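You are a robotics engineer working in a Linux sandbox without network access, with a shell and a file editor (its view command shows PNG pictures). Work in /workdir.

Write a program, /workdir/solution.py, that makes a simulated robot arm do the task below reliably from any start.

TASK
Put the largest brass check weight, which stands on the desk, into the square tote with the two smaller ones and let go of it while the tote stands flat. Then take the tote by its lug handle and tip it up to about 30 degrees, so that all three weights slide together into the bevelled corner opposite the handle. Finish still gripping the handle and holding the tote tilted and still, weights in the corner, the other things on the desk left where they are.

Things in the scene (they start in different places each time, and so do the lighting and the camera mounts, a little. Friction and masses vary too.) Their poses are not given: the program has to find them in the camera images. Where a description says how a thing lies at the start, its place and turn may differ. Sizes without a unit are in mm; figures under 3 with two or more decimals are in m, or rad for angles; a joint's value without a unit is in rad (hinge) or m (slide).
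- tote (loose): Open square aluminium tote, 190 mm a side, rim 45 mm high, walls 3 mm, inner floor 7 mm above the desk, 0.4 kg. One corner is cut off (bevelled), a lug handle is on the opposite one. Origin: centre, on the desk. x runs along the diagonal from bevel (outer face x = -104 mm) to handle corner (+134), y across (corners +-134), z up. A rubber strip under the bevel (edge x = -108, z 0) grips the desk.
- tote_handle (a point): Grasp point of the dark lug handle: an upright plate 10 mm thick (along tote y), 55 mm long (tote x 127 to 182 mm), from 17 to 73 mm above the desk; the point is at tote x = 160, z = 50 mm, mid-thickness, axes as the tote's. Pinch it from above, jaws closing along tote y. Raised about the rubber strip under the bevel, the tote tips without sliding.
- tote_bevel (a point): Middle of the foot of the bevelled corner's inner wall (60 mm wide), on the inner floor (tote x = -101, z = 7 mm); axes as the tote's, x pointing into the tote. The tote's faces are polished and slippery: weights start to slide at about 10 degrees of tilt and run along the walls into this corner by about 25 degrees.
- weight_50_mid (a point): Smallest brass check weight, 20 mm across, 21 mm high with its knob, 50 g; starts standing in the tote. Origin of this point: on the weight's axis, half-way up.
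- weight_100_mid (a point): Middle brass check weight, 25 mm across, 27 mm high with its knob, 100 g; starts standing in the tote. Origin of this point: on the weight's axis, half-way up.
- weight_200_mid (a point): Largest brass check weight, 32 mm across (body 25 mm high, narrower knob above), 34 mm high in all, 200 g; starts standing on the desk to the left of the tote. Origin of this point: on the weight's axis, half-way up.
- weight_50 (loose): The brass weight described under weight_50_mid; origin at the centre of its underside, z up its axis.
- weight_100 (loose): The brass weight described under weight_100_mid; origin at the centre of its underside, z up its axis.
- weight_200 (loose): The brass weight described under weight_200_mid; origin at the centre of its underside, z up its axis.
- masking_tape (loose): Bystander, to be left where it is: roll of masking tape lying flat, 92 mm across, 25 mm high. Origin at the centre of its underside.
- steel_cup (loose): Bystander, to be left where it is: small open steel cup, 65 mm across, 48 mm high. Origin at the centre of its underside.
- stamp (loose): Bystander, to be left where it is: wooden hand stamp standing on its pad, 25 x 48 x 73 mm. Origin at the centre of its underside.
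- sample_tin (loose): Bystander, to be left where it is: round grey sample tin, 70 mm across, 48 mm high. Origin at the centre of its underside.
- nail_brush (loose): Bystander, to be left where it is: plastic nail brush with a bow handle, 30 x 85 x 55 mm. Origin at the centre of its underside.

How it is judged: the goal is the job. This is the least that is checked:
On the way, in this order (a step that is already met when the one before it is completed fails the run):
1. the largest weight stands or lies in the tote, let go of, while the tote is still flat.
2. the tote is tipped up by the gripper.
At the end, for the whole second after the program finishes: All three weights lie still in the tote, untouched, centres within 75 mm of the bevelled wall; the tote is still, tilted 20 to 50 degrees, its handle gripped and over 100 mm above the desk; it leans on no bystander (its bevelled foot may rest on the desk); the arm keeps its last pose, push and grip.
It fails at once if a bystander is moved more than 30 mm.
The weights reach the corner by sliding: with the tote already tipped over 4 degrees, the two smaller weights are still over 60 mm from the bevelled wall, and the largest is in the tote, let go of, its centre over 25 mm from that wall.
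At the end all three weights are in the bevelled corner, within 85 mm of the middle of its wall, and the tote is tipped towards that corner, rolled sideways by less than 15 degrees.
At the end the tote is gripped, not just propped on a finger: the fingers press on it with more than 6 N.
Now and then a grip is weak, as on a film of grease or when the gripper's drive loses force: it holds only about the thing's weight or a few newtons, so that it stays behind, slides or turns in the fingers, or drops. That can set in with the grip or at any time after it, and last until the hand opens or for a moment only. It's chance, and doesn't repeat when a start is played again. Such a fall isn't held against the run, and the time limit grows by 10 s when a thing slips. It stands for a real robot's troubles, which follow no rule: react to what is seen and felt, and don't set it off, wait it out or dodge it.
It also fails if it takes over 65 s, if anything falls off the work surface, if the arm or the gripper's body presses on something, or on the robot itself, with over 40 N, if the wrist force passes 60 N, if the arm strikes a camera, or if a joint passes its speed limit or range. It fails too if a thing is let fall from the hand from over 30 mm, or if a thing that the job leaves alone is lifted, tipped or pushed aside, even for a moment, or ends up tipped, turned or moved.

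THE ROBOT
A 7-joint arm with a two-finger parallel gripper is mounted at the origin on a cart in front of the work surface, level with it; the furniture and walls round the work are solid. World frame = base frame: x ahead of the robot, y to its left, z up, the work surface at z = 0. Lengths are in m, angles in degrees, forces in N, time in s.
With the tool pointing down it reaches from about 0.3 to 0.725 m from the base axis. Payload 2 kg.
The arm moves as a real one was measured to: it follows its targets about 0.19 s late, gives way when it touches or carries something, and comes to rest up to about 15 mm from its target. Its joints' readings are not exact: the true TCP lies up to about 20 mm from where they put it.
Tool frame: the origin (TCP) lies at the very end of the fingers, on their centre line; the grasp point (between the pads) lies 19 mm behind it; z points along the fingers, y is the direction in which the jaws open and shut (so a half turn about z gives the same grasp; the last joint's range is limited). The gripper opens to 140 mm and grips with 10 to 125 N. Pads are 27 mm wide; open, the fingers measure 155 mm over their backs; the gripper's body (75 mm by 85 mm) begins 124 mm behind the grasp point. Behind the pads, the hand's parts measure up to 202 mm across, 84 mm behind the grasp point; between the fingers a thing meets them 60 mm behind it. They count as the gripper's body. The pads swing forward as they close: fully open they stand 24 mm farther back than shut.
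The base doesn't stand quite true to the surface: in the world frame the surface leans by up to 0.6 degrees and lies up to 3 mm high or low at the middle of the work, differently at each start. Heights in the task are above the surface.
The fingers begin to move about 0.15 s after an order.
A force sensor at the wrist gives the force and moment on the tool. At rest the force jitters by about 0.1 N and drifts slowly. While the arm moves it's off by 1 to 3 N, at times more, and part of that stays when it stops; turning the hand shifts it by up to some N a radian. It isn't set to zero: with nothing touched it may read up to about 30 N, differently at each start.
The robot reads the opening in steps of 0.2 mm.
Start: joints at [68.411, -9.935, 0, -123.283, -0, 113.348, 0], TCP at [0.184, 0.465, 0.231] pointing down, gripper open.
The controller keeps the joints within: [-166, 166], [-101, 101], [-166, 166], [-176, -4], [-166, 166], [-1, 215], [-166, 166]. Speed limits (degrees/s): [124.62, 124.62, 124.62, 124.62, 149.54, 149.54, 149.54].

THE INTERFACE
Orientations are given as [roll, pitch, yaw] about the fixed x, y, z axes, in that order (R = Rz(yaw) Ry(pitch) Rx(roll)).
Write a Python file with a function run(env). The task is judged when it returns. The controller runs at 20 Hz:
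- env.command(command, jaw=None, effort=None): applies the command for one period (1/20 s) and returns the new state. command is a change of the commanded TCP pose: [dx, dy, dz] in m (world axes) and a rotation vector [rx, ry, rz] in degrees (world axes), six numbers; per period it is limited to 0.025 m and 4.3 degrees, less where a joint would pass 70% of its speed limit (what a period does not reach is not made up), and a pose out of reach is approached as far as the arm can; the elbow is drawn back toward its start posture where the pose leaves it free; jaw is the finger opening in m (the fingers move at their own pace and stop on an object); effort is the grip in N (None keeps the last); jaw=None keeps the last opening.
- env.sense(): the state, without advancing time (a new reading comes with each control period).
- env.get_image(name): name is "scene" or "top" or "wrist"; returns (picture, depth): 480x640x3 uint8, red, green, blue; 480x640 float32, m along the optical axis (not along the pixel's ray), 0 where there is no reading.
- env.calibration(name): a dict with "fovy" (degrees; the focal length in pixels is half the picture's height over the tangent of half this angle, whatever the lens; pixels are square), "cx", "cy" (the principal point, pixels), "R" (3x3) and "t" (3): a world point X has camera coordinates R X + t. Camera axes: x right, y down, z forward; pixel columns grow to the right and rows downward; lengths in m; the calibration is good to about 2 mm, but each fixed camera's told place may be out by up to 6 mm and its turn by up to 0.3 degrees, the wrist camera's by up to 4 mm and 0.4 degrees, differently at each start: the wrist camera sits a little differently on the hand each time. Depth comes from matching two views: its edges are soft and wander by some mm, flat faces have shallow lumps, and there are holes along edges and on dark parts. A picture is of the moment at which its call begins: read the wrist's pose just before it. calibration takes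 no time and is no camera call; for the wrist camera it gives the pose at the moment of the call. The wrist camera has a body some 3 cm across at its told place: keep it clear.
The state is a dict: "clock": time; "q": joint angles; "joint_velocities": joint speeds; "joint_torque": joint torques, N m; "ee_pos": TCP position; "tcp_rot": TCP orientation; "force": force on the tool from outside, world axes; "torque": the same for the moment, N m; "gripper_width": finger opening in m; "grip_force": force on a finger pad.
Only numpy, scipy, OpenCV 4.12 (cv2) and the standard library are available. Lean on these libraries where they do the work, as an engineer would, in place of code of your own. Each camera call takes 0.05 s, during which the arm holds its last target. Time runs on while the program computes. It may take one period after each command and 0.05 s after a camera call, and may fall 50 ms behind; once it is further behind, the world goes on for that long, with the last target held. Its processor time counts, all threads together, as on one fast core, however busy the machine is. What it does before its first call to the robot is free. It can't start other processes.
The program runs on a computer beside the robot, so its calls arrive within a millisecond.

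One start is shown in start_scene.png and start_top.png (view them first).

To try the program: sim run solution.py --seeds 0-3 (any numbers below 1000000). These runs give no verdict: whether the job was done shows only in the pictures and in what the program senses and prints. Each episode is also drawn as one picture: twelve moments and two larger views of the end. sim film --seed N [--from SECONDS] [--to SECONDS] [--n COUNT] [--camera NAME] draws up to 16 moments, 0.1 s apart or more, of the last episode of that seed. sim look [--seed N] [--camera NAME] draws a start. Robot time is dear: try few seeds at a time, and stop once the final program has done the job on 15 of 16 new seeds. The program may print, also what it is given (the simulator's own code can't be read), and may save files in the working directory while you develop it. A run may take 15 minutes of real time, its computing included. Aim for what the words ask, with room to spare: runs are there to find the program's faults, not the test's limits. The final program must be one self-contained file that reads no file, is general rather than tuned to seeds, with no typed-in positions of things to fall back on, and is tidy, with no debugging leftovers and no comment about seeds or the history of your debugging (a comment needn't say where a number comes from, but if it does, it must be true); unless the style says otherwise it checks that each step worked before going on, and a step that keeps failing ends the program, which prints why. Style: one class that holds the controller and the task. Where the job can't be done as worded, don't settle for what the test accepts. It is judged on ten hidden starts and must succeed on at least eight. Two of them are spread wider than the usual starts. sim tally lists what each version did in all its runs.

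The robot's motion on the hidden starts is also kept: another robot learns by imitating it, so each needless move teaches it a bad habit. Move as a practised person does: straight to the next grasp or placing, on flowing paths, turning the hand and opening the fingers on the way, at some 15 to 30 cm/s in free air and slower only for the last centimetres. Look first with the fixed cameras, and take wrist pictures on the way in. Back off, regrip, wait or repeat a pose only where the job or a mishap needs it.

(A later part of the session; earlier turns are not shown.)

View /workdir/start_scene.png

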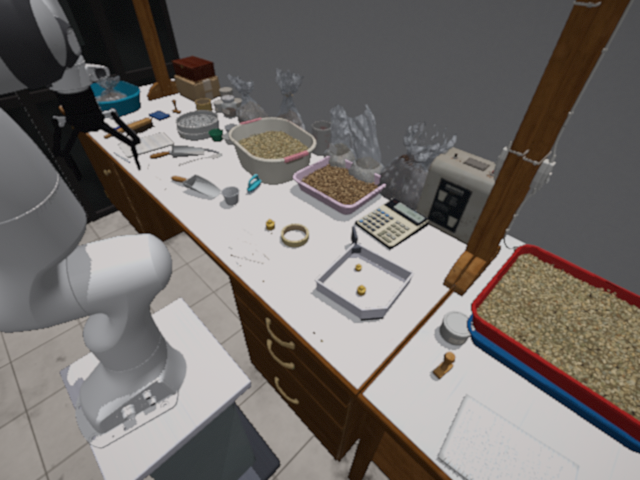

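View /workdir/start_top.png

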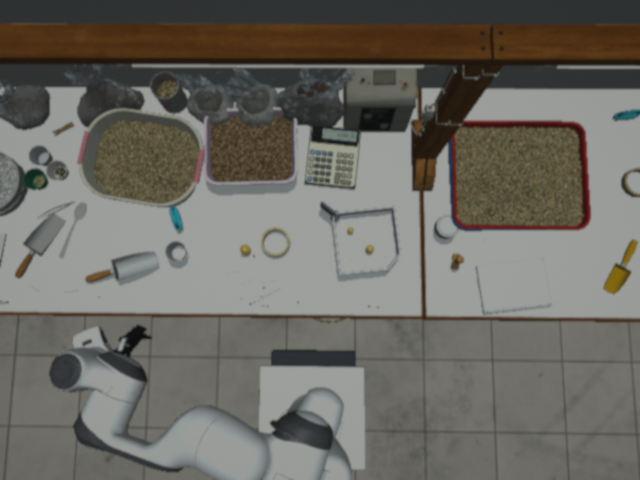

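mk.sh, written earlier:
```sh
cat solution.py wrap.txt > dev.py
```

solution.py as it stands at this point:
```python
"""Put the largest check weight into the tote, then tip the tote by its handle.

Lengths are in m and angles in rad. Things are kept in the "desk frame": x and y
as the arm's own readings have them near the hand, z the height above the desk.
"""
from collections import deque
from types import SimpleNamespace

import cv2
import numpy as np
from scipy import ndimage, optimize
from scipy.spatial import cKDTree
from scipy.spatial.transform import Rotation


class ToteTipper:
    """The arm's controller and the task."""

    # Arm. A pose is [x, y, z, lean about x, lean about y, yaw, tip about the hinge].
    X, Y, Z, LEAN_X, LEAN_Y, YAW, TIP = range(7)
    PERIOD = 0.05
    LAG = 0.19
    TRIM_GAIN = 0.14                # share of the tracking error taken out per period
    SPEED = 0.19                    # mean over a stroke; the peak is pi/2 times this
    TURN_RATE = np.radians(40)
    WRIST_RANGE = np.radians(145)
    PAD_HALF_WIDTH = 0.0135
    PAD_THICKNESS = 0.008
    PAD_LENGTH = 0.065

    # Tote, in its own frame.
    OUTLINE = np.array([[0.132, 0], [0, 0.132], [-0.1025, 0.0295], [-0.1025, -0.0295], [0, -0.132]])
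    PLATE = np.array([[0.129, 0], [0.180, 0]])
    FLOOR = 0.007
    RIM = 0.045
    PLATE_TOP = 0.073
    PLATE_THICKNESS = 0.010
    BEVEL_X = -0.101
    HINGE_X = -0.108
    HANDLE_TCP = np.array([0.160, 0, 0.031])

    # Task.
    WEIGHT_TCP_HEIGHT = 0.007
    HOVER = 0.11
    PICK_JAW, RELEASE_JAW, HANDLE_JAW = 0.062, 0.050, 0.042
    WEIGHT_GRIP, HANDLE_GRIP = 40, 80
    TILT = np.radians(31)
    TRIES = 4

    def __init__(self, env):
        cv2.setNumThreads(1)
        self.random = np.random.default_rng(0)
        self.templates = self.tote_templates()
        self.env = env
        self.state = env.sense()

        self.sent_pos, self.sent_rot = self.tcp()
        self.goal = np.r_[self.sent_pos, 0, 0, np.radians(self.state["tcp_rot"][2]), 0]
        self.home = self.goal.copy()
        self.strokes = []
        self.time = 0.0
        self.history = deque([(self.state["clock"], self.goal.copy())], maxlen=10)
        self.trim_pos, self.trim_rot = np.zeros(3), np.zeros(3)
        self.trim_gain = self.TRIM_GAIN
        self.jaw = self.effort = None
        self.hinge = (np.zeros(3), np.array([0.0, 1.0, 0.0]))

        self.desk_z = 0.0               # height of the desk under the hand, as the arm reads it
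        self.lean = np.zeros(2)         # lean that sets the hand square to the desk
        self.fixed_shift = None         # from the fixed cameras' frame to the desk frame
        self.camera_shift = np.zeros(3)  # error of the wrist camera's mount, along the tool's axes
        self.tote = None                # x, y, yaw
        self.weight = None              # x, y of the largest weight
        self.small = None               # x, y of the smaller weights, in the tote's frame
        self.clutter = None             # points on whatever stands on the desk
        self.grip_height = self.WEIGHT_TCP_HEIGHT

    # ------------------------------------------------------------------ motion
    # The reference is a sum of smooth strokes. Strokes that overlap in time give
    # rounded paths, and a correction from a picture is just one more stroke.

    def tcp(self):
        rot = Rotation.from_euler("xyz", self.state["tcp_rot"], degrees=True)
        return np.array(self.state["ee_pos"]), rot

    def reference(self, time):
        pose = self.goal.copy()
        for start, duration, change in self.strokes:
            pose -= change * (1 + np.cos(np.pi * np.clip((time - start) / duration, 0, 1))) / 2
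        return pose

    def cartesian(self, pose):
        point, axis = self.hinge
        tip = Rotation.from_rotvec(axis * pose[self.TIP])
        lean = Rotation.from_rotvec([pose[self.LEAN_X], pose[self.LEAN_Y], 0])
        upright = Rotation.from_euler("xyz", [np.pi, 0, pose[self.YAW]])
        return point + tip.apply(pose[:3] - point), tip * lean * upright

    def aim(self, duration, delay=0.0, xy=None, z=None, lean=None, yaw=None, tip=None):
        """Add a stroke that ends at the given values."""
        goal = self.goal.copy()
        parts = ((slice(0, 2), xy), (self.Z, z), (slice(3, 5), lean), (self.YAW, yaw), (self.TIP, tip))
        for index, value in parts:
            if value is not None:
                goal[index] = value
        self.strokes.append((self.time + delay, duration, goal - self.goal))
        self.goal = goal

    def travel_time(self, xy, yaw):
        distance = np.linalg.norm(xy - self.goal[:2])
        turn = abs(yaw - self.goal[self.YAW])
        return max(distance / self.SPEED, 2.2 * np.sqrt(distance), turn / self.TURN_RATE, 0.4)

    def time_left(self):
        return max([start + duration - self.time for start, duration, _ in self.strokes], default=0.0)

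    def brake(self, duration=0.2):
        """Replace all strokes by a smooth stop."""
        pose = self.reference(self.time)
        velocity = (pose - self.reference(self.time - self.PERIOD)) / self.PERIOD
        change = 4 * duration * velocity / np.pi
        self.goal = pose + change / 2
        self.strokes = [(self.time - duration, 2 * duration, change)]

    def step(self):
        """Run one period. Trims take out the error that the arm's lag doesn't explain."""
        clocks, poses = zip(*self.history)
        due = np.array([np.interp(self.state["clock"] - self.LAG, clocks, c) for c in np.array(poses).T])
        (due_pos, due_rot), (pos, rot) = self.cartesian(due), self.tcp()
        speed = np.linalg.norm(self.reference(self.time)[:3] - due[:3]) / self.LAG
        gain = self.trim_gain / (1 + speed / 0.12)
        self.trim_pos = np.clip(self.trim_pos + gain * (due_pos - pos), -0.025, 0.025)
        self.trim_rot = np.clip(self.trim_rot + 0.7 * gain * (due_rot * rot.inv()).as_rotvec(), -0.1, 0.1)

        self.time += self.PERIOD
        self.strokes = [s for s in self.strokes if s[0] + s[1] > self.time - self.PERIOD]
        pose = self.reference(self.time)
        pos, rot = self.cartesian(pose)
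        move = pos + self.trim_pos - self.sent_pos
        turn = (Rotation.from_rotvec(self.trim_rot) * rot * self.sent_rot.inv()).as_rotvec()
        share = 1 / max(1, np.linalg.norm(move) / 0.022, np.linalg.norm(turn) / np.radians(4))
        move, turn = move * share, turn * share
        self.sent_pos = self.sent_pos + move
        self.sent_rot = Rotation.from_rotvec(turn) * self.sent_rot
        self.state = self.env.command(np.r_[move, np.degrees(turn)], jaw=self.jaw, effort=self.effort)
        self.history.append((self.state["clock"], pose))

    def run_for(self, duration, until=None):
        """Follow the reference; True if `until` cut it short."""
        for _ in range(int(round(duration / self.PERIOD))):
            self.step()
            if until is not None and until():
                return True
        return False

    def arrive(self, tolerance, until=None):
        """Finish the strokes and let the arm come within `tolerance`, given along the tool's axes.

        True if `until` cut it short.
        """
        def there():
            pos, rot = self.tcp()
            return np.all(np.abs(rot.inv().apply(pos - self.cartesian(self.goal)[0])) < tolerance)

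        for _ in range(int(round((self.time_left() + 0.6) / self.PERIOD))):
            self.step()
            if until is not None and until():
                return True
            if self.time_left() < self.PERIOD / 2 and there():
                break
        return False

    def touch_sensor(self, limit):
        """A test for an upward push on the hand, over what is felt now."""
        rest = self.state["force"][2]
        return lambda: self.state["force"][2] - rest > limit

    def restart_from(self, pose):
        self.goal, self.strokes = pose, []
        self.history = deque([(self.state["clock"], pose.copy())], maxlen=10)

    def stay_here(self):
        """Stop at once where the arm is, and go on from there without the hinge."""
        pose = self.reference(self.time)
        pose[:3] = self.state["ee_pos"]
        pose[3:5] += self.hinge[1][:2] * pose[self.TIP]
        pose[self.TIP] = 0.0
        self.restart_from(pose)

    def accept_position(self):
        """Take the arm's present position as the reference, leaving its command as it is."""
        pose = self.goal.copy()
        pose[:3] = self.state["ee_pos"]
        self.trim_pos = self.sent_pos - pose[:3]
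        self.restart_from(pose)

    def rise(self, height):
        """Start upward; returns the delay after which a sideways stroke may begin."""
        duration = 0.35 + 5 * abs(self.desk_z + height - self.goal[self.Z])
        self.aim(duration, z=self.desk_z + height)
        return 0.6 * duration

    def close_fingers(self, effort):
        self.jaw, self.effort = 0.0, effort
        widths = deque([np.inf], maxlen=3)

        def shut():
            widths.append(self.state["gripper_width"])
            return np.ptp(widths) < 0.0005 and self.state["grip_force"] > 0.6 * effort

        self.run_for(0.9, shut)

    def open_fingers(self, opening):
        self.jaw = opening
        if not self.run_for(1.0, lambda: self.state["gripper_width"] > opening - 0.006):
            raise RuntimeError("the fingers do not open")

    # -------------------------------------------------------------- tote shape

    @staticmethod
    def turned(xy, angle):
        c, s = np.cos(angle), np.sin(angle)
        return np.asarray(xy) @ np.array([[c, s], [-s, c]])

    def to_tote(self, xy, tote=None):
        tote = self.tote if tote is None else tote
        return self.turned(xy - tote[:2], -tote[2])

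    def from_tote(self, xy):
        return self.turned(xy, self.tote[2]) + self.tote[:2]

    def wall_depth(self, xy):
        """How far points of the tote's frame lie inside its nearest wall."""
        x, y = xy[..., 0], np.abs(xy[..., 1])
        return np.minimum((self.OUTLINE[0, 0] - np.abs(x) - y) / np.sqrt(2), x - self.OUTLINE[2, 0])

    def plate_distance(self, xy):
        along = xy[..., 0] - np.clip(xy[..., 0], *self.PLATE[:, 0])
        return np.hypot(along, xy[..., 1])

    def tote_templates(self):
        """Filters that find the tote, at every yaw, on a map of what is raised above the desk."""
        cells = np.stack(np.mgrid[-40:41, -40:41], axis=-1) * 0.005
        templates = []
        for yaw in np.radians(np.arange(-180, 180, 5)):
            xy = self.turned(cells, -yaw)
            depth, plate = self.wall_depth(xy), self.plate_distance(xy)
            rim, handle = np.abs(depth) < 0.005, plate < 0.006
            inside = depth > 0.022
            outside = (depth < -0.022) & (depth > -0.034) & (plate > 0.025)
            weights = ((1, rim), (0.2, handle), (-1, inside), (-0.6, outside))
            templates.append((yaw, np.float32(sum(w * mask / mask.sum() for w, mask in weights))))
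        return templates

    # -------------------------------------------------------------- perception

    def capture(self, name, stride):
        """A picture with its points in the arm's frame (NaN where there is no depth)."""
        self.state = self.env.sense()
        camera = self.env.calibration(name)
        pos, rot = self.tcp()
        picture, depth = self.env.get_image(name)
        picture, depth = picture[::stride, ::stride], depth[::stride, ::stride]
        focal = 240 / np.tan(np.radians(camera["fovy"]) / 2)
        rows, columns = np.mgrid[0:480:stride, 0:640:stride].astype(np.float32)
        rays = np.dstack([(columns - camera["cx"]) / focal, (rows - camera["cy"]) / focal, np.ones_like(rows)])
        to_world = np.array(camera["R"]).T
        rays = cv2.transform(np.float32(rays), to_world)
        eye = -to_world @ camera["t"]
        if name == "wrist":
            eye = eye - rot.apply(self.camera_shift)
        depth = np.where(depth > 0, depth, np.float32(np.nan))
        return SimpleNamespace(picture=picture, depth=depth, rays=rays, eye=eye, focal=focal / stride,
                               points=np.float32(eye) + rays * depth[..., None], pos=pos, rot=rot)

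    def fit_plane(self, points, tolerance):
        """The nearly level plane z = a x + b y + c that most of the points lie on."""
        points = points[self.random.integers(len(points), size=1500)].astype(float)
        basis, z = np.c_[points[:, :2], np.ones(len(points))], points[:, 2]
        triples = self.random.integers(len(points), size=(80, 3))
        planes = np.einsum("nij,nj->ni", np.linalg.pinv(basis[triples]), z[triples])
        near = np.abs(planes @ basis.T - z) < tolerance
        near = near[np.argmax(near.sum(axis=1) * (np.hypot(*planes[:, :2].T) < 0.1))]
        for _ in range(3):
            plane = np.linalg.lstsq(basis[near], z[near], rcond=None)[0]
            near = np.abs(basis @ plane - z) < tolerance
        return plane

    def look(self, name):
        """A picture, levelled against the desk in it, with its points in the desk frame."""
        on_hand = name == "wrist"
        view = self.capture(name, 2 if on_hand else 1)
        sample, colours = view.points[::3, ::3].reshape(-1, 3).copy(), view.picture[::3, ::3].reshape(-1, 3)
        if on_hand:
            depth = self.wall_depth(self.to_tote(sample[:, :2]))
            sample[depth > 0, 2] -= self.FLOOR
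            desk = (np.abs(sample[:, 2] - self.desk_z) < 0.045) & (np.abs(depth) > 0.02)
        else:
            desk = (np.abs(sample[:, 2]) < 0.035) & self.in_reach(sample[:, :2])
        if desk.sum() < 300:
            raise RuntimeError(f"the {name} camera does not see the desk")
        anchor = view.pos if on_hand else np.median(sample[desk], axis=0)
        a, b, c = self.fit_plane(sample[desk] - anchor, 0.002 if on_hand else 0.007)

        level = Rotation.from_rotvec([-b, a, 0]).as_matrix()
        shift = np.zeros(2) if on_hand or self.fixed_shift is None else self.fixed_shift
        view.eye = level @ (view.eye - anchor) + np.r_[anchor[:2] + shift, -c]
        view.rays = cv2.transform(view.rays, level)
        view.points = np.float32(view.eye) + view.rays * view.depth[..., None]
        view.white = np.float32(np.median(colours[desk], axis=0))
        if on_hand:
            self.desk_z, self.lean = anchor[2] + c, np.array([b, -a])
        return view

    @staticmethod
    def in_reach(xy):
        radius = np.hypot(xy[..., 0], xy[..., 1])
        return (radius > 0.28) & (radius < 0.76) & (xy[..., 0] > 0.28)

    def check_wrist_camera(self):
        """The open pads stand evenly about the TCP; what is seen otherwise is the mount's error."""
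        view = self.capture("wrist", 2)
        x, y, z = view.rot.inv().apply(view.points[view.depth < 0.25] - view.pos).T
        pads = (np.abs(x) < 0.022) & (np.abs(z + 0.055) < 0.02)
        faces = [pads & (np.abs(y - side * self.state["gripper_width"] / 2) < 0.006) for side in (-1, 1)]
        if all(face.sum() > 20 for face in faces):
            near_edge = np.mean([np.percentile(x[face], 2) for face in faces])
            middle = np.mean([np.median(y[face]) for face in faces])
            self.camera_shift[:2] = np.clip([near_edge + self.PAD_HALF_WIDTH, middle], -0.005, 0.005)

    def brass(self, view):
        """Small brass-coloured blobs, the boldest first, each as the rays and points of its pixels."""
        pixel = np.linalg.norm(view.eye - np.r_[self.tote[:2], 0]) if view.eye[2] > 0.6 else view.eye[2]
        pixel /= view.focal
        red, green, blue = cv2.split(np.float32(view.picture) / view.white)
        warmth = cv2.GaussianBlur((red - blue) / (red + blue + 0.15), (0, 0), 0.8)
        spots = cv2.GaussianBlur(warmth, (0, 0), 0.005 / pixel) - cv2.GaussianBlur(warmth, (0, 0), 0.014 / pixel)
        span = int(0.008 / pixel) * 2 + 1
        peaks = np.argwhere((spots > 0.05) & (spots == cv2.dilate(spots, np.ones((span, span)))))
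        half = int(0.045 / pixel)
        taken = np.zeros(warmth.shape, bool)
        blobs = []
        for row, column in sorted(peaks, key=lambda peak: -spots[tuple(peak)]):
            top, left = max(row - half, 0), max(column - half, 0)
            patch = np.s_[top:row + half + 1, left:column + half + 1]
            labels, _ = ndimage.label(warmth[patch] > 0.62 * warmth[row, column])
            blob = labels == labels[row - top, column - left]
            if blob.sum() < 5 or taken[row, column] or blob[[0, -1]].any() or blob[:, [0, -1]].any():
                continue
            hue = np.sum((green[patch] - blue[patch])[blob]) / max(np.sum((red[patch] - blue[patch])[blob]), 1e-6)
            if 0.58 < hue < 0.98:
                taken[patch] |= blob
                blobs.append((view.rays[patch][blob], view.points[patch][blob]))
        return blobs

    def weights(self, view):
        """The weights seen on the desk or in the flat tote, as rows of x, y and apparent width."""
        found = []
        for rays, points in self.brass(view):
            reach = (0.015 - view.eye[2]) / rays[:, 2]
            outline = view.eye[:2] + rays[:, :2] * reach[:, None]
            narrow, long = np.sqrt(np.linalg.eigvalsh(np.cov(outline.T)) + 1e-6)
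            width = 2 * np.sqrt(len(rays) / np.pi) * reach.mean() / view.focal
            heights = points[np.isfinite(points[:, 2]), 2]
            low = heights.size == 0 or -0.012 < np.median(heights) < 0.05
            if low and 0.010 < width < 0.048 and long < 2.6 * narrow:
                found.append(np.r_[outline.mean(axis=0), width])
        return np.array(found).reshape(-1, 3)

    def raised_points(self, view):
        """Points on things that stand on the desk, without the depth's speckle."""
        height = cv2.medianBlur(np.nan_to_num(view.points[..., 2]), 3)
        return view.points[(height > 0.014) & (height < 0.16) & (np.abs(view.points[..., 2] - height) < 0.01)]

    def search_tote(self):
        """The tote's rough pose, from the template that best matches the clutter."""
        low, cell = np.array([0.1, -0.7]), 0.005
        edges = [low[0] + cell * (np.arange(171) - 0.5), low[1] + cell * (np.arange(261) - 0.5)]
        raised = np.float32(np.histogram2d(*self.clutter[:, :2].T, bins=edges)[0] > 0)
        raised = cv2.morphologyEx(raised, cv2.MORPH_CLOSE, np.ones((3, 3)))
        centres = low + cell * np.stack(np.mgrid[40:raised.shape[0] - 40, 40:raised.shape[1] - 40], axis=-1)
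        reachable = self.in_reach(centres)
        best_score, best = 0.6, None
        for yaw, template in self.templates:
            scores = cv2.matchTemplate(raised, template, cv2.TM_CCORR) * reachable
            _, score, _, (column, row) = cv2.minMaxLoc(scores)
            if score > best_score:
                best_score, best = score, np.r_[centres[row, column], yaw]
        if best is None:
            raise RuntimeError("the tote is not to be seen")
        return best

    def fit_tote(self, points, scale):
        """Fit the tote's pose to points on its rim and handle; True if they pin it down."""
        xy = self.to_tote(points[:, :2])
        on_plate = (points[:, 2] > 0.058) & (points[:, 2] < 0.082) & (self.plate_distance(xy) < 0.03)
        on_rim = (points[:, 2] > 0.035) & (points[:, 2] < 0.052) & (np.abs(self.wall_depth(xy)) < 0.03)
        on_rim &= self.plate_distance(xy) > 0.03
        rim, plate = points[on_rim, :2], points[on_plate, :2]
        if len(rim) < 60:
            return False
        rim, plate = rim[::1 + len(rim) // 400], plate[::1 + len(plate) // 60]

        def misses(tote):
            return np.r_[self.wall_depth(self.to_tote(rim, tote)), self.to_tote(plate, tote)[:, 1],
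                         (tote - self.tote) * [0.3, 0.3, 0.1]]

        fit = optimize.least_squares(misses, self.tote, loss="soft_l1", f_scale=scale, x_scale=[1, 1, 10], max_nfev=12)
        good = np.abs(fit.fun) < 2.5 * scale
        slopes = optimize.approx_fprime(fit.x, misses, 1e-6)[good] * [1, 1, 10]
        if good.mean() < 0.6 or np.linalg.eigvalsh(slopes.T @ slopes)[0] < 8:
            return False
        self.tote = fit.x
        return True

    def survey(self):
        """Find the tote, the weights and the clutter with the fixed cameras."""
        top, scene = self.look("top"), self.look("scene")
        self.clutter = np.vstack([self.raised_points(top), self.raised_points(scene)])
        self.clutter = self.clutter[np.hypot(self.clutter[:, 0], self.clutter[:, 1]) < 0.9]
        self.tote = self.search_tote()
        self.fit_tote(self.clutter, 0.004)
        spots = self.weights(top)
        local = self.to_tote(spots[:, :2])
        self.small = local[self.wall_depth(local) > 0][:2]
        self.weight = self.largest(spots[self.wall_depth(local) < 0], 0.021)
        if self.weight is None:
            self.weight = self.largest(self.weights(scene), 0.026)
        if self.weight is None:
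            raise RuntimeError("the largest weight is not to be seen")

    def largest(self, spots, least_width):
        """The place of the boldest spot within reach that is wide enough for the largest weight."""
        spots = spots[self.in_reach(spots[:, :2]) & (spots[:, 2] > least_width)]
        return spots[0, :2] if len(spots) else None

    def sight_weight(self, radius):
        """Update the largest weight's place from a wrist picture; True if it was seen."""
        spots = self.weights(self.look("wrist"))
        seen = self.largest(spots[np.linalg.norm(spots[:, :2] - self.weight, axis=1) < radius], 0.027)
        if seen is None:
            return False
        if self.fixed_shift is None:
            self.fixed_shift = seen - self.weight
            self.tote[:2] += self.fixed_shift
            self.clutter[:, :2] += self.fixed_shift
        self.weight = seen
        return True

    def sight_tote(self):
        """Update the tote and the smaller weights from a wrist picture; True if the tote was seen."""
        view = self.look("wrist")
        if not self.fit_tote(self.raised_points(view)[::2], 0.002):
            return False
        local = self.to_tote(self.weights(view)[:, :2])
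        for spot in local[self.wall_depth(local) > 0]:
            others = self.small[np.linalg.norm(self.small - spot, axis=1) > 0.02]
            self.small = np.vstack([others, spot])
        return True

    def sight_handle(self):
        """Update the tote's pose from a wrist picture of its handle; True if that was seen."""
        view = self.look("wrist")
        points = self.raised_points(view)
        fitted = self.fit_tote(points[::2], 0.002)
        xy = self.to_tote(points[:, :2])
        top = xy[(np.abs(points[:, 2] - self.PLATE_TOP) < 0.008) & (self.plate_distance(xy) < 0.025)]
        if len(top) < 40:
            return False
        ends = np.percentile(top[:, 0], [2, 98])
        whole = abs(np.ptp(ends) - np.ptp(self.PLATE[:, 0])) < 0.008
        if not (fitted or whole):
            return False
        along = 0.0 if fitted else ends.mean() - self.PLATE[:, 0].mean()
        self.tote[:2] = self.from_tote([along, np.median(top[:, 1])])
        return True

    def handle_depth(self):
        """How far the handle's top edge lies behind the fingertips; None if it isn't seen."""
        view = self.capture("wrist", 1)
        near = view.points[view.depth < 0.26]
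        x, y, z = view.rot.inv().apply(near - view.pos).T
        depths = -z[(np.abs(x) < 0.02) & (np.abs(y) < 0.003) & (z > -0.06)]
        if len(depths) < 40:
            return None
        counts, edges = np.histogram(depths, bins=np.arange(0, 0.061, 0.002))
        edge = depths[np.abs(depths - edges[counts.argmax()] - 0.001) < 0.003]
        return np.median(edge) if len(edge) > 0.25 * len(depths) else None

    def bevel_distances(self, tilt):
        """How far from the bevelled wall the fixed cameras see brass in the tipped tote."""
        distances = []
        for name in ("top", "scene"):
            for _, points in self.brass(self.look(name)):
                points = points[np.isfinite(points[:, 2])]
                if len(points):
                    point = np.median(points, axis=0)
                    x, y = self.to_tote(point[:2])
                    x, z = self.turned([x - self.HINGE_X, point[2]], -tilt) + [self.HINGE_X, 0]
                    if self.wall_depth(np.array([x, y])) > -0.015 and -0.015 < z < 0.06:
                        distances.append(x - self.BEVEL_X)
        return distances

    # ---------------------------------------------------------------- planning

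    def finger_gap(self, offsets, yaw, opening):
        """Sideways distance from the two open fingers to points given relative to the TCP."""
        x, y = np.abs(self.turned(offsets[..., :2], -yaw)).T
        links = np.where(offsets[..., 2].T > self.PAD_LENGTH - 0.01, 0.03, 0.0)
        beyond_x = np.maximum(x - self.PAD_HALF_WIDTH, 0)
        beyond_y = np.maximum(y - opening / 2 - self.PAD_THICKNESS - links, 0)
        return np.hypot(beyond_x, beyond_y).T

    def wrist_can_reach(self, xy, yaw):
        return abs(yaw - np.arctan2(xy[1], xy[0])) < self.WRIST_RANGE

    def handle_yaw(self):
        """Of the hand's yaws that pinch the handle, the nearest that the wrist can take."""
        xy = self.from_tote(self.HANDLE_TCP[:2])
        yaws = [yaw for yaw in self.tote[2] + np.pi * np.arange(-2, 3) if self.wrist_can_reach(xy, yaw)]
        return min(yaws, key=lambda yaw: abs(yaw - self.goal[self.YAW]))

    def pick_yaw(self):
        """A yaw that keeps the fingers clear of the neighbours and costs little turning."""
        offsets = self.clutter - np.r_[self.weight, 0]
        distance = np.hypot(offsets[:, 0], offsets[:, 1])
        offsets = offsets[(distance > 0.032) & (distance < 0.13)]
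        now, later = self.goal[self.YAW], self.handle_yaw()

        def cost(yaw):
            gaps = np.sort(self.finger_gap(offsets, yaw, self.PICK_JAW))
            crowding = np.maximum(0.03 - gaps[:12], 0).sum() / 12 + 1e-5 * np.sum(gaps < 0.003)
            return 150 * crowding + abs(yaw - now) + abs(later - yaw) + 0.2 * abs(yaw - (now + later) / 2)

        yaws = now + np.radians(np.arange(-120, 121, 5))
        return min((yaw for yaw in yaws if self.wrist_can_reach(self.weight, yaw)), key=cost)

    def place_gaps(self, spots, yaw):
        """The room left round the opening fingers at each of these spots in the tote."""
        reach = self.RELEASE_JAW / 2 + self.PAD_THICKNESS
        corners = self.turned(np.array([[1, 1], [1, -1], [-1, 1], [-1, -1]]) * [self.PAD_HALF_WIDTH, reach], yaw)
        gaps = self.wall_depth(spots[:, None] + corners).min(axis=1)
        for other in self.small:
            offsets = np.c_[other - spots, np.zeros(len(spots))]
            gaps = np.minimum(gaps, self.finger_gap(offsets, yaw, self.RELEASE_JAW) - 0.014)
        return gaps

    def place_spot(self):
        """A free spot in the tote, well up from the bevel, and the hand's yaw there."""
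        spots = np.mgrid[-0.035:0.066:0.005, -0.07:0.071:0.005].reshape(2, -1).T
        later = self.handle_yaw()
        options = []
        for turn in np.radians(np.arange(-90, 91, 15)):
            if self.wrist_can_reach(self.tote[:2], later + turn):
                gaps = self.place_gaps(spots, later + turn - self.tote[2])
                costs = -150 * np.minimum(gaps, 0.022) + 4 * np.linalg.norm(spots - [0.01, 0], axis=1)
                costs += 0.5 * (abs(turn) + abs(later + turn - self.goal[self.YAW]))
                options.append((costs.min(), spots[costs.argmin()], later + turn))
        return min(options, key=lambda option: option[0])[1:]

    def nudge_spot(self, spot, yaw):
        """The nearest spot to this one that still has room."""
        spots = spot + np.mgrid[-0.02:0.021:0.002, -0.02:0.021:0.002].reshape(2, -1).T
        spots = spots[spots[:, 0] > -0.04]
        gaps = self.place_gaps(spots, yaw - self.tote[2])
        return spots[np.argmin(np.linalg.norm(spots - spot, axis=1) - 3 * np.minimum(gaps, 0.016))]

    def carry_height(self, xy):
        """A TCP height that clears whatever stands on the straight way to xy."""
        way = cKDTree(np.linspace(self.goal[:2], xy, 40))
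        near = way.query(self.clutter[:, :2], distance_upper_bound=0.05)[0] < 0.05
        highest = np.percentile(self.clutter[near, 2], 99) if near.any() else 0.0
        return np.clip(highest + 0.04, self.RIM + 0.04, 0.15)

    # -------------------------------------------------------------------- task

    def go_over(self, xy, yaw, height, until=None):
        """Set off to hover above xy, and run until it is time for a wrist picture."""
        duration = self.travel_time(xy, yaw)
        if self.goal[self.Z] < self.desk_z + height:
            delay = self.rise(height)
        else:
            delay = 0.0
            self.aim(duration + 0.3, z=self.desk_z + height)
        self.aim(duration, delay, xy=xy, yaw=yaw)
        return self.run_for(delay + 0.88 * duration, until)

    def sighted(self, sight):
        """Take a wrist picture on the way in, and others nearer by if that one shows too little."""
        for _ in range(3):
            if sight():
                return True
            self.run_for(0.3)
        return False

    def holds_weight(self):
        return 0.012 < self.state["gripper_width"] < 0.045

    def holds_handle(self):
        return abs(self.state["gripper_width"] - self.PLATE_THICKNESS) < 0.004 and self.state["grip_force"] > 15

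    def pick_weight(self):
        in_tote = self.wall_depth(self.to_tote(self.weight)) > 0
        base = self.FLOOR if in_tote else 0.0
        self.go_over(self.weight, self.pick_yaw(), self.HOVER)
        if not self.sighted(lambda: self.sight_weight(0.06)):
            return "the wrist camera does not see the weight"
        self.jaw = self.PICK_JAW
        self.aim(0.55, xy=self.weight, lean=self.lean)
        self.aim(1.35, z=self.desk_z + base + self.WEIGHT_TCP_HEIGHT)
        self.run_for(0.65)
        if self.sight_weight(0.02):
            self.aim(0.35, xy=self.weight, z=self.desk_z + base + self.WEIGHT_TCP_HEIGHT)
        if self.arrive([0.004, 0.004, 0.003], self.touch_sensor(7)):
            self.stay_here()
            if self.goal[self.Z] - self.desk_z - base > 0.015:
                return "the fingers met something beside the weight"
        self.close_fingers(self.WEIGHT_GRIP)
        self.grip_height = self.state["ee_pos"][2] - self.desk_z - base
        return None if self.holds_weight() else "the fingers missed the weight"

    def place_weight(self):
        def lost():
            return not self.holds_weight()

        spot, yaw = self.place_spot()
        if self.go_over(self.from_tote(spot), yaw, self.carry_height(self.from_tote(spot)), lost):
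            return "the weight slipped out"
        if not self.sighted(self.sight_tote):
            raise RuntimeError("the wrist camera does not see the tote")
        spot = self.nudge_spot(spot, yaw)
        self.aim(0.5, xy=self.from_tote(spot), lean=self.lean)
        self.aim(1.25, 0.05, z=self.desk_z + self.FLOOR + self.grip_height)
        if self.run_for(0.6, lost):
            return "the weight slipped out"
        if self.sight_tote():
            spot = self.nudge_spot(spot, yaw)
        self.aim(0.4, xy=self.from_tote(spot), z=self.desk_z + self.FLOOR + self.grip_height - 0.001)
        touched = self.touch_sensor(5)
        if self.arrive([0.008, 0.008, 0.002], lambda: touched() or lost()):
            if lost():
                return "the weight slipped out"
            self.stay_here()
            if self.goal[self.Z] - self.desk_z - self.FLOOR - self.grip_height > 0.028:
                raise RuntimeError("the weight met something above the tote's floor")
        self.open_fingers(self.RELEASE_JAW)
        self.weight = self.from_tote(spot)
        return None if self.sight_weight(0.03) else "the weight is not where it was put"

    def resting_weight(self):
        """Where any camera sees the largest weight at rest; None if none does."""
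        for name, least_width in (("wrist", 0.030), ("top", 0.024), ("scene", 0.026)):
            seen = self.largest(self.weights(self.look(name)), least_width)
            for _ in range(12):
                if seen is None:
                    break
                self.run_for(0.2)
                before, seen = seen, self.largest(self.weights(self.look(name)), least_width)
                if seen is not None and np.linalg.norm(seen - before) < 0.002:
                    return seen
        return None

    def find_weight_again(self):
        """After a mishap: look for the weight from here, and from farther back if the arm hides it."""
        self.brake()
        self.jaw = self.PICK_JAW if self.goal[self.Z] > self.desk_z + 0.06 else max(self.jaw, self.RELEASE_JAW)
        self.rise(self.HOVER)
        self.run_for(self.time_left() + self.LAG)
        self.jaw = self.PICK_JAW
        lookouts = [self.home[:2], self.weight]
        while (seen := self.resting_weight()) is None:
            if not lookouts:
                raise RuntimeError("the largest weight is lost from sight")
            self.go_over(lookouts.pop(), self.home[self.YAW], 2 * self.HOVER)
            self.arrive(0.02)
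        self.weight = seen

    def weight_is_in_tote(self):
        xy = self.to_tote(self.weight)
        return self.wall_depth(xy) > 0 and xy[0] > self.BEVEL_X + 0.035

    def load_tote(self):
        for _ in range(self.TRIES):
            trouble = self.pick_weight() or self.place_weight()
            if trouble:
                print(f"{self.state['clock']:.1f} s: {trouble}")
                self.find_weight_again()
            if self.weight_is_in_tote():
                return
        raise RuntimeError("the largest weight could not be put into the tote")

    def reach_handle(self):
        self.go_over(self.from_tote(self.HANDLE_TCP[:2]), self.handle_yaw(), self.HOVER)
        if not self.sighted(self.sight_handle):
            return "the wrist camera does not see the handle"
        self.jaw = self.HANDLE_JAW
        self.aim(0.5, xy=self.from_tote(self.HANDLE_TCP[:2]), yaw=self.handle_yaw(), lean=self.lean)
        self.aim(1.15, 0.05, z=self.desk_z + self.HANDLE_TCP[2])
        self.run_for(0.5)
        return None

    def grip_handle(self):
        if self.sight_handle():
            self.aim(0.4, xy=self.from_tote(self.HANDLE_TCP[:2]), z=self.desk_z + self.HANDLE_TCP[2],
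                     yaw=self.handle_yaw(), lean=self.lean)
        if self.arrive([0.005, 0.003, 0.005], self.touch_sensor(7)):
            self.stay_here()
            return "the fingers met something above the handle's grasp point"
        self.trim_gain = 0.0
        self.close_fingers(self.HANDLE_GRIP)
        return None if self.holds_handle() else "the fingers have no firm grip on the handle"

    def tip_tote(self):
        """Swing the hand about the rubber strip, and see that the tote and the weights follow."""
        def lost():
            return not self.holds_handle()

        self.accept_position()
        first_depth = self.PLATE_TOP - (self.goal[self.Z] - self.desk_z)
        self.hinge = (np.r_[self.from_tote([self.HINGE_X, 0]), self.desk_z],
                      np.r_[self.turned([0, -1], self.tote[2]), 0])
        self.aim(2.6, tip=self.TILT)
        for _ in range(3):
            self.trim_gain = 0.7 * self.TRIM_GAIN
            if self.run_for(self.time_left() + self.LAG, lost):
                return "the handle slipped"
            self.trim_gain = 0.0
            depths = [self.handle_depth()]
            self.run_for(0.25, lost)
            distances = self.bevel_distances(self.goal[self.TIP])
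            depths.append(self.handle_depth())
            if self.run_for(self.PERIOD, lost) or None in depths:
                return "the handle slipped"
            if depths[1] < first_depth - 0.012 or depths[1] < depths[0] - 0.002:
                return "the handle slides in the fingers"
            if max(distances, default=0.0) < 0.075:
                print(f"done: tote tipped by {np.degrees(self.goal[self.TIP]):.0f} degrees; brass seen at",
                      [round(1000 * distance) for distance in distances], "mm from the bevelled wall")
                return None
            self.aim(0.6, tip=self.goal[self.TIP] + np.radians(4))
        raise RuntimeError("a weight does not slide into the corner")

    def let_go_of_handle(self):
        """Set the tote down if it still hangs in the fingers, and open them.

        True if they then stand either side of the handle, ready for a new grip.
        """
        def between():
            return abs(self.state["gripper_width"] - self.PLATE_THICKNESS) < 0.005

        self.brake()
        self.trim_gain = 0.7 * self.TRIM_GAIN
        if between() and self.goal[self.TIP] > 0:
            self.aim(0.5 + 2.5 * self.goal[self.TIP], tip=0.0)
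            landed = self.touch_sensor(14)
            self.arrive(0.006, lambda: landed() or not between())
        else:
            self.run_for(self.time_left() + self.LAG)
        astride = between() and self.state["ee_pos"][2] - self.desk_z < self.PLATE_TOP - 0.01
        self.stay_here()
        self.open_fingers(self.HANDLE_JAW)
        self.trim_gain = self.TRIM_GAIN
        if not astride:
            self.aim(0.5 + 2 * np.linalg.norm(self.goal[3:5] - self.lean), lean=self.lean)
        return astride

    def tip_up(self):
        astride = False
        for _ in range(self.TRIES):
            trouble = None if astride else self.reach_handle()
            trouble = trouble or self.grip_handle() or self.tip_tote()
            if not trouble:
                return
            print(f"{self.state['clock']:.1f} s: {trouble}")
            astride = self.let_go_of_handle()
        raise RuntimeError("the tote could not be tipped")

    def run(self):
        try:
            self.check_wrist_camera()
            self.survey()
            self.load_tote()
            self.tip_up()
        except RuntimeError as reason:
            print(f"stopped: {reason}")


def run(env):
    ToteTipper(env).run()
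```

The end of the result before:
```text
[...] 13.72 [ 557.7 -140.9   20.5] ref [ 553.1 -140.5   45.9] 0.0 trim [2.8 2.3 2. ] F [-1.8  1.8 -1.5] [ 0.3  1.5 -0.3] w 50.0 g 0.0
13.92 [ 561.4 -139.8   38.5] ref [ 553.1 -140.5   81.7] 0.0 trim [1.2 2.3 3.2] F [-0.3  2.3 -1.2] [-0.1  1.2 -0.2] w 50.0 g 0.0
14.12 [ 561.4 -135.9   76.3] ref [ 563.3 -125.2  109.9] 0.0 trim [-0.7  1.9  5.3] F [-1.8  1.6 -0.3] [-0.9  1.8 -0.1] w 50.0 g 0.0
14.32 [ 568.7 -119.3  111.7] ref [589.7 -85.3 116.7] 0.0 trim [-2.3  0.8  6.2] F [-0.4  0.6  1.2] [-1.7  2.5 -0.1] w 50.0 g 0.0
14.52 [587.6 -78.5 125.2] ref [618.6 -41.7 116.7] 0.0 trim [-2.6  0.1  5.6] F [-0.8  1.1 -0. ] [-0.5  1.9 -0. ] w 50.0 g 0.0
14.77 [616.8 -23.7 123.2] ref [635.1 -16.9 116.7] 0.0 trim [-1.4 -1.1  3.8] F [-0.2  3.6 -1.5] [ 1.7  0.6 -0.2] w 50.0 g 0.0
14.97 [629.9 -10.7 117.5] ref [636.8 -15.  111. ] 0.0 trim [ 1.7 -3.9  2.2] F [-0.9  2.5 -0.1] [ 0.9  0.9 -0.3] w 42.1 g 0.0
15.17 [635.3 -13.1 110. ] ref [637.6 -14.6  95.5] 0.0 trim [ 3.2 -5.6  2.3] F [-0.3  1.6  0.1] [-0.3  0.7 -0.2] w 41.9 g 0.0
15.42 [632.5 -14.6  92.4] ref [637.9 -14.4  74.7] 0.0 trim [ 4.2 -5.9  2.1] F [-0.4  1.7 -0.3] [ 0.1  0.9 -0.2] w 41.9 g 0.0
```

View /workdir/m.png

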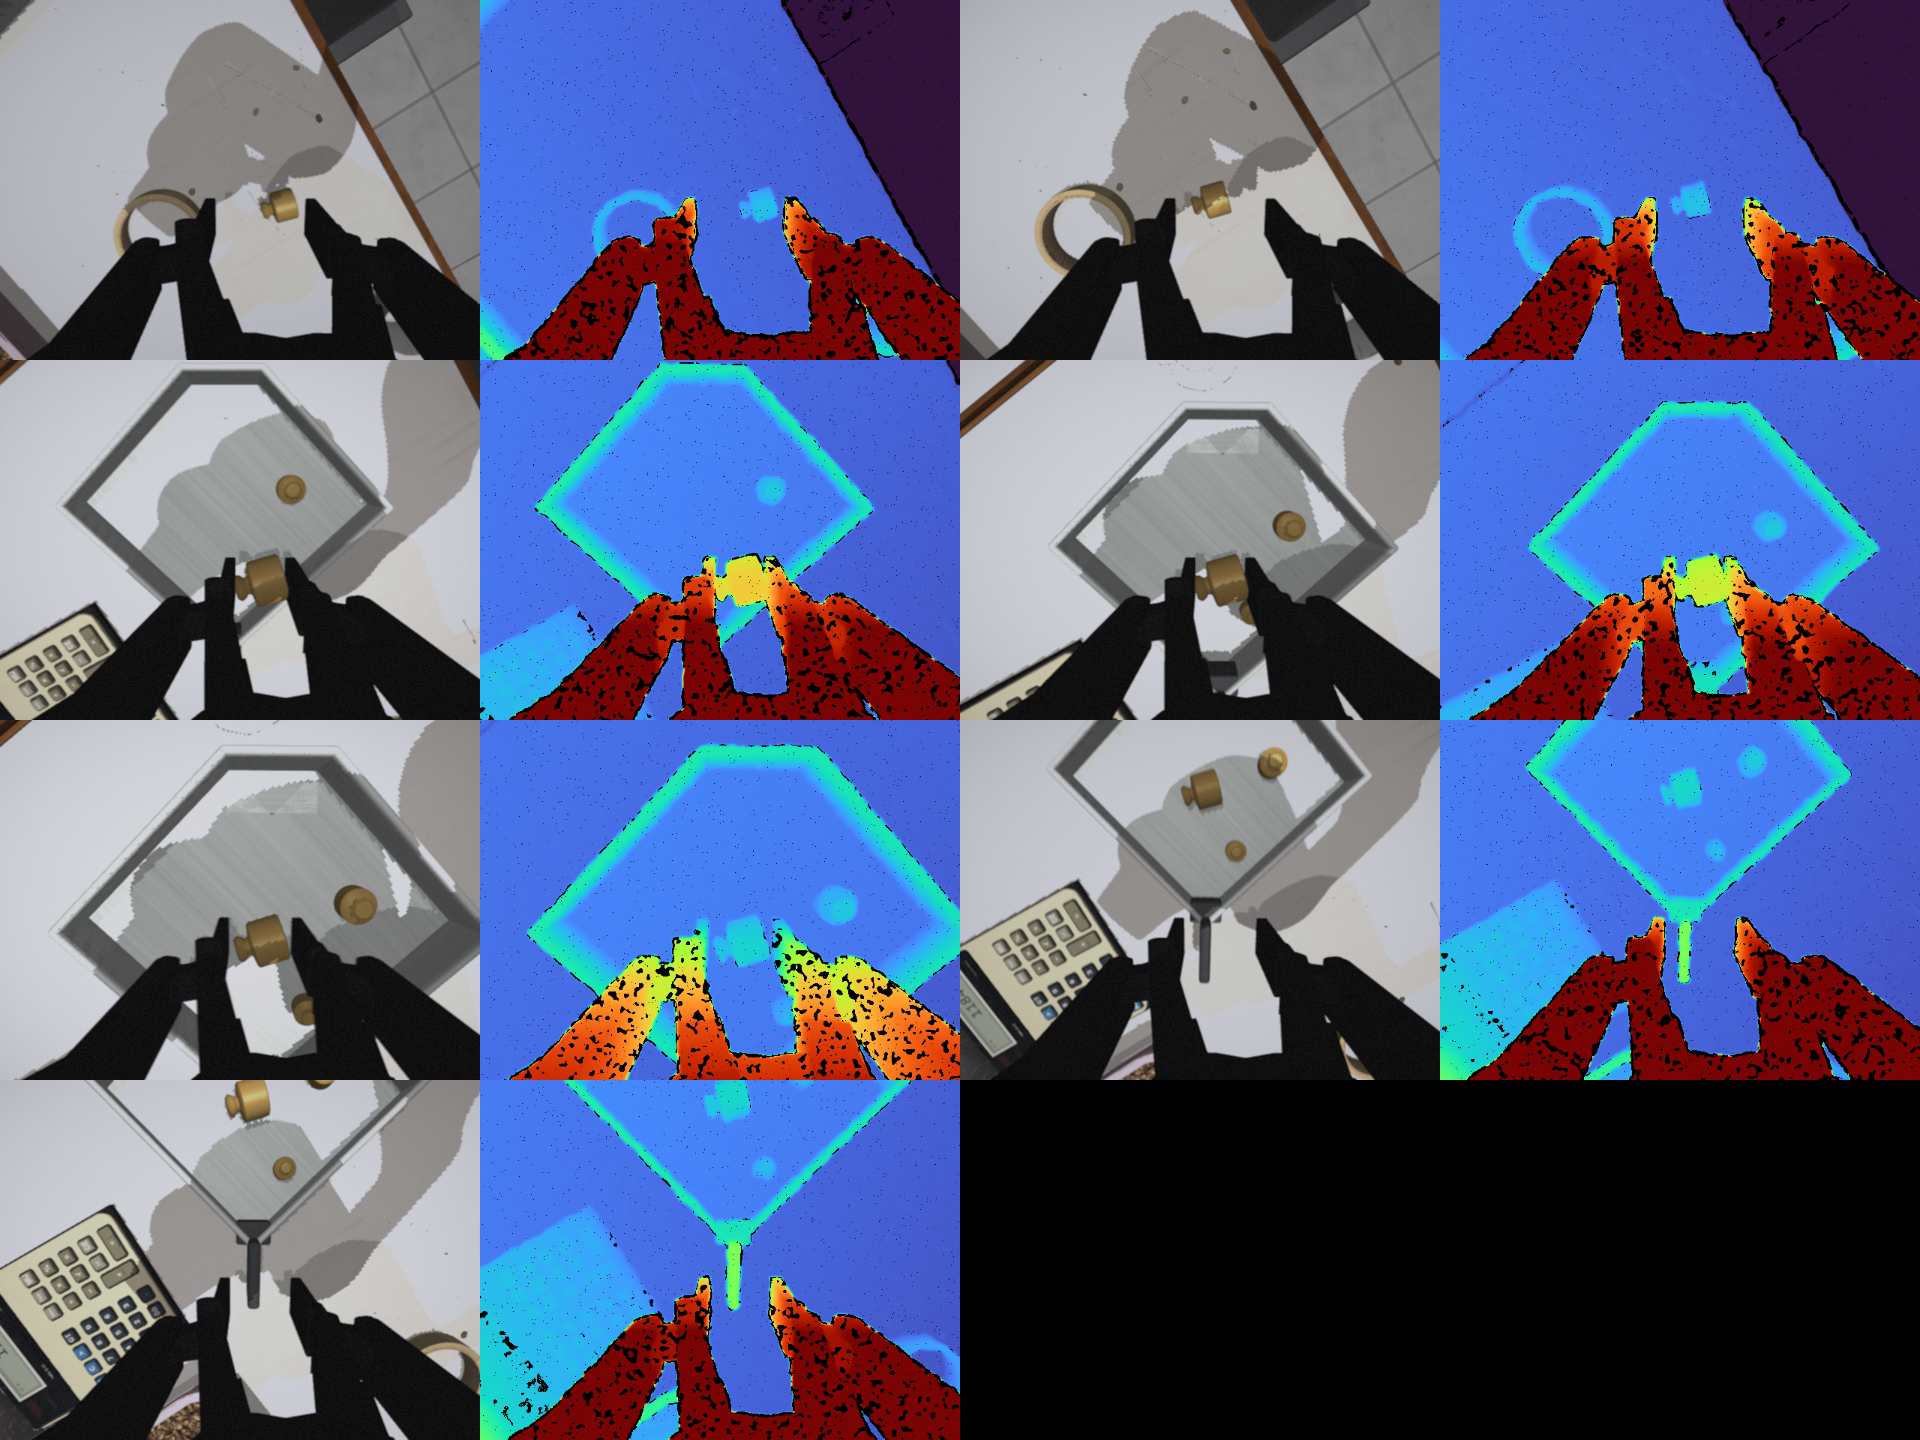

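```bash
cd /workdir; python3 - <<'E'
s=open('solution.py').read()
def rep(a,b,new):
    global s
    i=s.index(a); j=s.index(b,i); s=s[:i]+new+s[j:]
def sub(a,b):
    global s
    assert s.count(a)==1,(a,s.count(a)); s=s.replace(a,b)
rep("        pixel = np.linalg.norm(view.eye","        red, green","        pixel = view.pixel_size\n")
sub("        view.white = ","        view.pixel_size = (view.eye[2] if on_hand else np.linalg.norm(view.eye - anchor)) / view.focal\n        view.white = ")
rep("        self.weight = self.largest(spots[self.wall_depth(local) < 0]","        if self.fixed_shift is None:\n            self.fixed_shift = seen",'''        for spots, least_width in ((spots, 0.021), (self.weights(scene), 0.026)):
            beside = (self.wall_depth(self.to_tote(spots[:, :2])) < 0) & (spots[:, 1] > self.tote[1])
            spots = spots[beside & self.in_reach(spots[:, :2]) & (spots[:, 2] > least_width)]
            if len(spots):
                self.weight = spots[0, :2]
                return
        raise RuntimeError("the largest weight is not to be seen")

    def nearest_weight(self, name, least_width, near, radius):
        """The place of the weight nearest to `near` that this camera sees at least so wide, or None."""
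        spots = self.weights(self.look(name))
        places = spots[self.in_reach(spots[:, :2]) & (spots[:, 2] > least_width), :2]
        distances = np.linalg.norm(places - near, axis=1)
        return places[distances.argmin()] if np.any(distances < radius) else None

    def sight_weight(self, radius):
        """Update the largest weight's place from a wrist picture; True if it was seen."""
        seen = self.nearest_weight("wrist", 0.027, self.weight, radius)
        if seen is None:
            return False
''')
sub("            seen = self.largest(self.weights(self.look(name)), least_width)\n","            seen = self.nearest_weight(name, least_width, self.goal[:2], np.inf)\n")
sub("before, seen = seen, self.largest(self.weights(self.look(name)), least_width)","before, seen = seen, self.nearest_weight(name, least_width, seen, 0.15)")
open('solution.py','w').write(s)
E
cat > fault.txt <<'E'
FAULTS=%s
def fault(s,jaw,effort):
    T=s.T; t=T.state['clock']; d=s.__dict__
    for i,(kind,after,dur) in enumerate(FAULTS):
        if d.get(('done',i)): continue
        e=T.WEIGHT_GRIP if kind=='w' else T.HANDLE_GRIP
        if jaw==0 and effort==e and T.state['grip_force']>20: d.setdefault(('t',i),t)
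        if ('t',i) in d and t>d[('t',i)]+after:
            if t>d[('t',i)]+after+dur or jaw>0: d[('done',i)]=True; print('fault over',t)
            elif kind=='weak': return jaw,10
            else: return (.035 if kind=='w' else .0115),effort
        break
    return jaw,effort
E
sh mk.sh; (cat dev.py; sed "s/%s/[('w',.2,.5),('w',1.9,.25),('h',.3,.9),('weak',1.8,9)]/" fault.txt) > devf.py; sim run devf.py --seeds 9-10
```

```text
seed 9: ran (22.44 s, 0.09 s of it while the program computed)
  peaks (forces smoothed over 0.04 s; joint_speed as a share of its limit): {'wrist_N': 5.42, 'joint_speed': 0.48}
  printed:
    0.10 survey None h 0.230 tote [ 0.4878 -0.045  -1.1953] dz 0.0000 lean [0. 0.] small [0.012 0.016 0.046 0.057]
    1.84 sight_weight True h 0.137 w [0.4908 0.2852] dz 0.0036 lean [-0.6 -1.1]
    2.54 sight_weight True h 0.082 w [0.4887 0.2841] dz 0.0040 lean [-0.7 -1.1]
    3.74 close_fingers None h 0.006 width 0.0291 F 40.0 err [ 0.0016  0.0015 -0.0009]
    fault over 4.3917
    4.7 s: the weight slipped out
    5.94 resting_weight [0.4801 0.2856] h 0.112 
    6.54 sight_weight False h 0.113 w [0.4801 0.2856] dz 0.0039 lean [-0.8 -1.1]
    6.89 sight_weight True h 0.109 w [0.4913 0.287 ] dz 0.0039 lean [-0.8 -1.2]
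    7.59 sight_weight True h 0.086 w [0.4909 0.2861] dz 0.0037 lean [-0.8 -1.2]
    8.79 close_fingers None h 0.006 width 0.0291 F 40.1 err [ 0.0029  0.0015 -0.0015]
    10.89 sight_tote True h 0.087 tote [ 0.5005 -0.0568 -1.1776] dz 0.0041 lean [-1.3 -0.7] small [0.039 0.047 0.004 0.007]
    fault over 10.8917
    11.2 s: the weight slipped out
    12.24 resting_weight [ 0.4166 -0.0731] h 0.107 
    13.29 sight_handle True h 0.121 tote [ 0.4955 -0.0599 -1.1776] dz 0.0051 lean [-1.8 -0.3] small [0.039 0.047 0.004 0.007]
    13.84 sight_handle True h 0.097 tote [ 0.4965 -0.0625 -1.1776] dz 0.0056 lean [-1.9 -0.3] small [0.039 0.047 0.004 0.007]
    14.99 close_fingers None h 0.029 width 0.0081 F 79.6 err [ 0.0013 -0.0006 -0.0017]
    15.4 s: the handle slipped
    fault over 16.1417
    16.69 stay_here None h 0.036 
    16.99 open_fingers None h 0.035 width 0.0408 F 0.0 err [-0.0017 -0.0001 -0.0008]
    16.99 sight_handle True h 0.035 tote [ 0.4977 -0.0638 -1.1727] dz 0.0057 lean [-1.8 -0.3] small [0.039 0.047 0.004 0.007]
    17.84 close_fingers None h 0.031 width 0.0081 F 79.5 err [-0.0004  0.0001 -0.0002]
    20.64 handle_depth 0.04274098855688254 h 0.165 
    21.04 handle_depth 0.042764664663521176 h 0.165 
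    done: tote tipped by 31 degrees; brass seen at [9] mm from the bevelled wall
    tag 47625 [-0.0002 -0.0025  0.    ]
seed 10: stopped at 34.18 s: the program stopped with an error, or used up its computing time (34.18 s, 0.08 s of it while the program computed)
  peaks (forces smoothed over 0.04 s; joint_speed as a share of its limit): {'wrist_N': 7.33, 'joint_speed': 0.55}
  printed:
    Traceback (most recent call last):
      File "/workdir/devf.py", line 827, in run
        pickle.dump((e.log,e.ims),open('/workdir/data/r_%s.pkl'%tag,'wb'))
        ~~~~~~~~~~~^^^^^^^^^^^^^^^^^^^^^^^^^^^^^^^^^^^^^^^^^^^^^^^^^^^^^^^
    OSError: [Errno 27] File too large
    0.10 survey None h 0.230 tote [ 0.5489 -0.0525  1.7095] dz 0.0000 lean [0. 0.] small [ 0.018 -0.017  0.031  0.035]
    2.23 sight_weight True h 0.127 w [0.468  0.4123] dz 0.0059 lean [ 0.3 -1.4]
    2.93 sight_weight True h 0.081 w [0.4678 0.4122] dz 0.0062 lean [ 0.3 -1.3]
    4.13 close_fingers None h 0.006 width 0.0293 F 39.8 err [ 0.0014  0.0015 -0.0006]
    fault over 4.7833
    5.1 s: the weight slipped out
    5.98 resting_weight [0.4714 0.4165] h 0.110 
    6.48 sight_weight True h 0.113 w [0.4685 0.4136] dz 0.0056 lean [ 0.2 -1.3]
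    7.18 sight_weight True h 0.084 w [0.4688 0.4147] dz 0.0058 lean [ 0.3 -1.3]
    8.38 close_fingers None h 0.006 width 0.0293 F 39.8 err [ 0.003   0.0015 -0.0012]
    fault over 10.4833
    10.8 s: the weight slipped out
    11.43 resting_weight None h 0.117 
    14.63 resting_weight [0.5665 0.1386] h 0.217 
    16.03 sight_weight True h 0.144 w [0.5663 0.1326] dz 0.0041 lean [-0.6 -1.3]
    16.73 sight_weight True h 0.088 w [0.5656 0.1332] dz 0.0039 lean [-0.7 -1.2]
    17.93 close_fingers None h 0.006 width 0.0314 F 39.4 err [ 0.0003 -0.     -0.001 ]
    19.48 sight_tote True h 0.106 tote [ 0.5546 -0.0707  1.7   ] dz 0.0032 lean [-1.  -0.8] small [ 0.018 -0.017  0.034  0.031]
    20.13 sight_tote True h 0.096 tote [ 0.5533 -0.0716  1.7001] dz 0.0029 lean [-1.  -0.7] small [ 0.018 -0.017  0.034  0.031]
    20.98 stay_here None h 0.013 
    21.23 open_fingers None h 0.013 width 0.0495 F 0.0 err [ 0.0026 -0.0001  0.0004]
    21.23 sight_weight True h 0.013 w [ 0.5556 -0.0967] dz 0.0032 lean [-0.8 -0.7]
    22.68 sight_handle True h 0.110 tote [ 0.5576 -0.0676  1.7025] dz 0.0033 lean [-0.8 -1.1] small [ 0.018 -0.017  0.034  0.031]
    23.23 sight_handle True h 0.105 tote [ 0.5579 -0.0662  1.7008] dz 0.0034 lean [-0.7 -1.1] small [ 0.018 -0.017  0.034  0.031]
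    24.58 close_fingers None h 0.029 width 0.0083 F 78.3 err [-0.0007 -0.0002 -0.0017]
    25.0 s: the handle slipped
    25.68 stay_here None h 0.035 
    fault over 25.6833
    25.98 open_fingers None h 0.036 width 0.0417 F 0.0 err [0.0012 0.0045 0.0014]
    25.98 sight_handle True h 0.036 tote [ 0.559  -0.065   1.6974] dz 0.0035 lean [-0.5 -1.1] small [ 0.018 -0.017  0.034  0.031]
    26.83 close_fingers None h 0.036 width 0.0078 F 79.6 err [0.0004 0.0003 0.005 ]
    28.0 s: the handle slipped
    28.43 stay_here None h 0.112 
    fault over 28.5833
    28.78 open_fingers None h 0.115 width 0.0417 F 0.0 err [-0.0008  0.0004  0.0024]
    29.13 sight_handle True h 0.117 tote [ 0.5568 -0.0688  1.6867] dz 0.0017 lean [-1.  -0.9] small [ 0.018 -0.017  0.034  0.031]
    29.68 sight_handle True h 0.103 tote [ 0.5584 -0.0673  1.6866] dz 0.0029 lean [-0.8 -1.1] small [ 0.018 -0.017  0.034  0.031]
    30.88 close_fingers None h 0.029 width 0.0085 F 78.4 err [-0.0007  0.0001 -0.0015]
    33.68 handle_depth 0.04478634726970844 h 0.163 
    34.08 handle_depth 0.04469622001660664 h 0.163 
    done: tote tipped by 31 degrees; brass seen at [26] mm from the bevelled wall
    tag 63722 [0.0021 0.0017 0.    ]
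seed 9 drawn, picture: /workdir/pics/film_24_9.png
seed 10 drawn, picture: /workdir/pics/film_24_10.png
2 run
```

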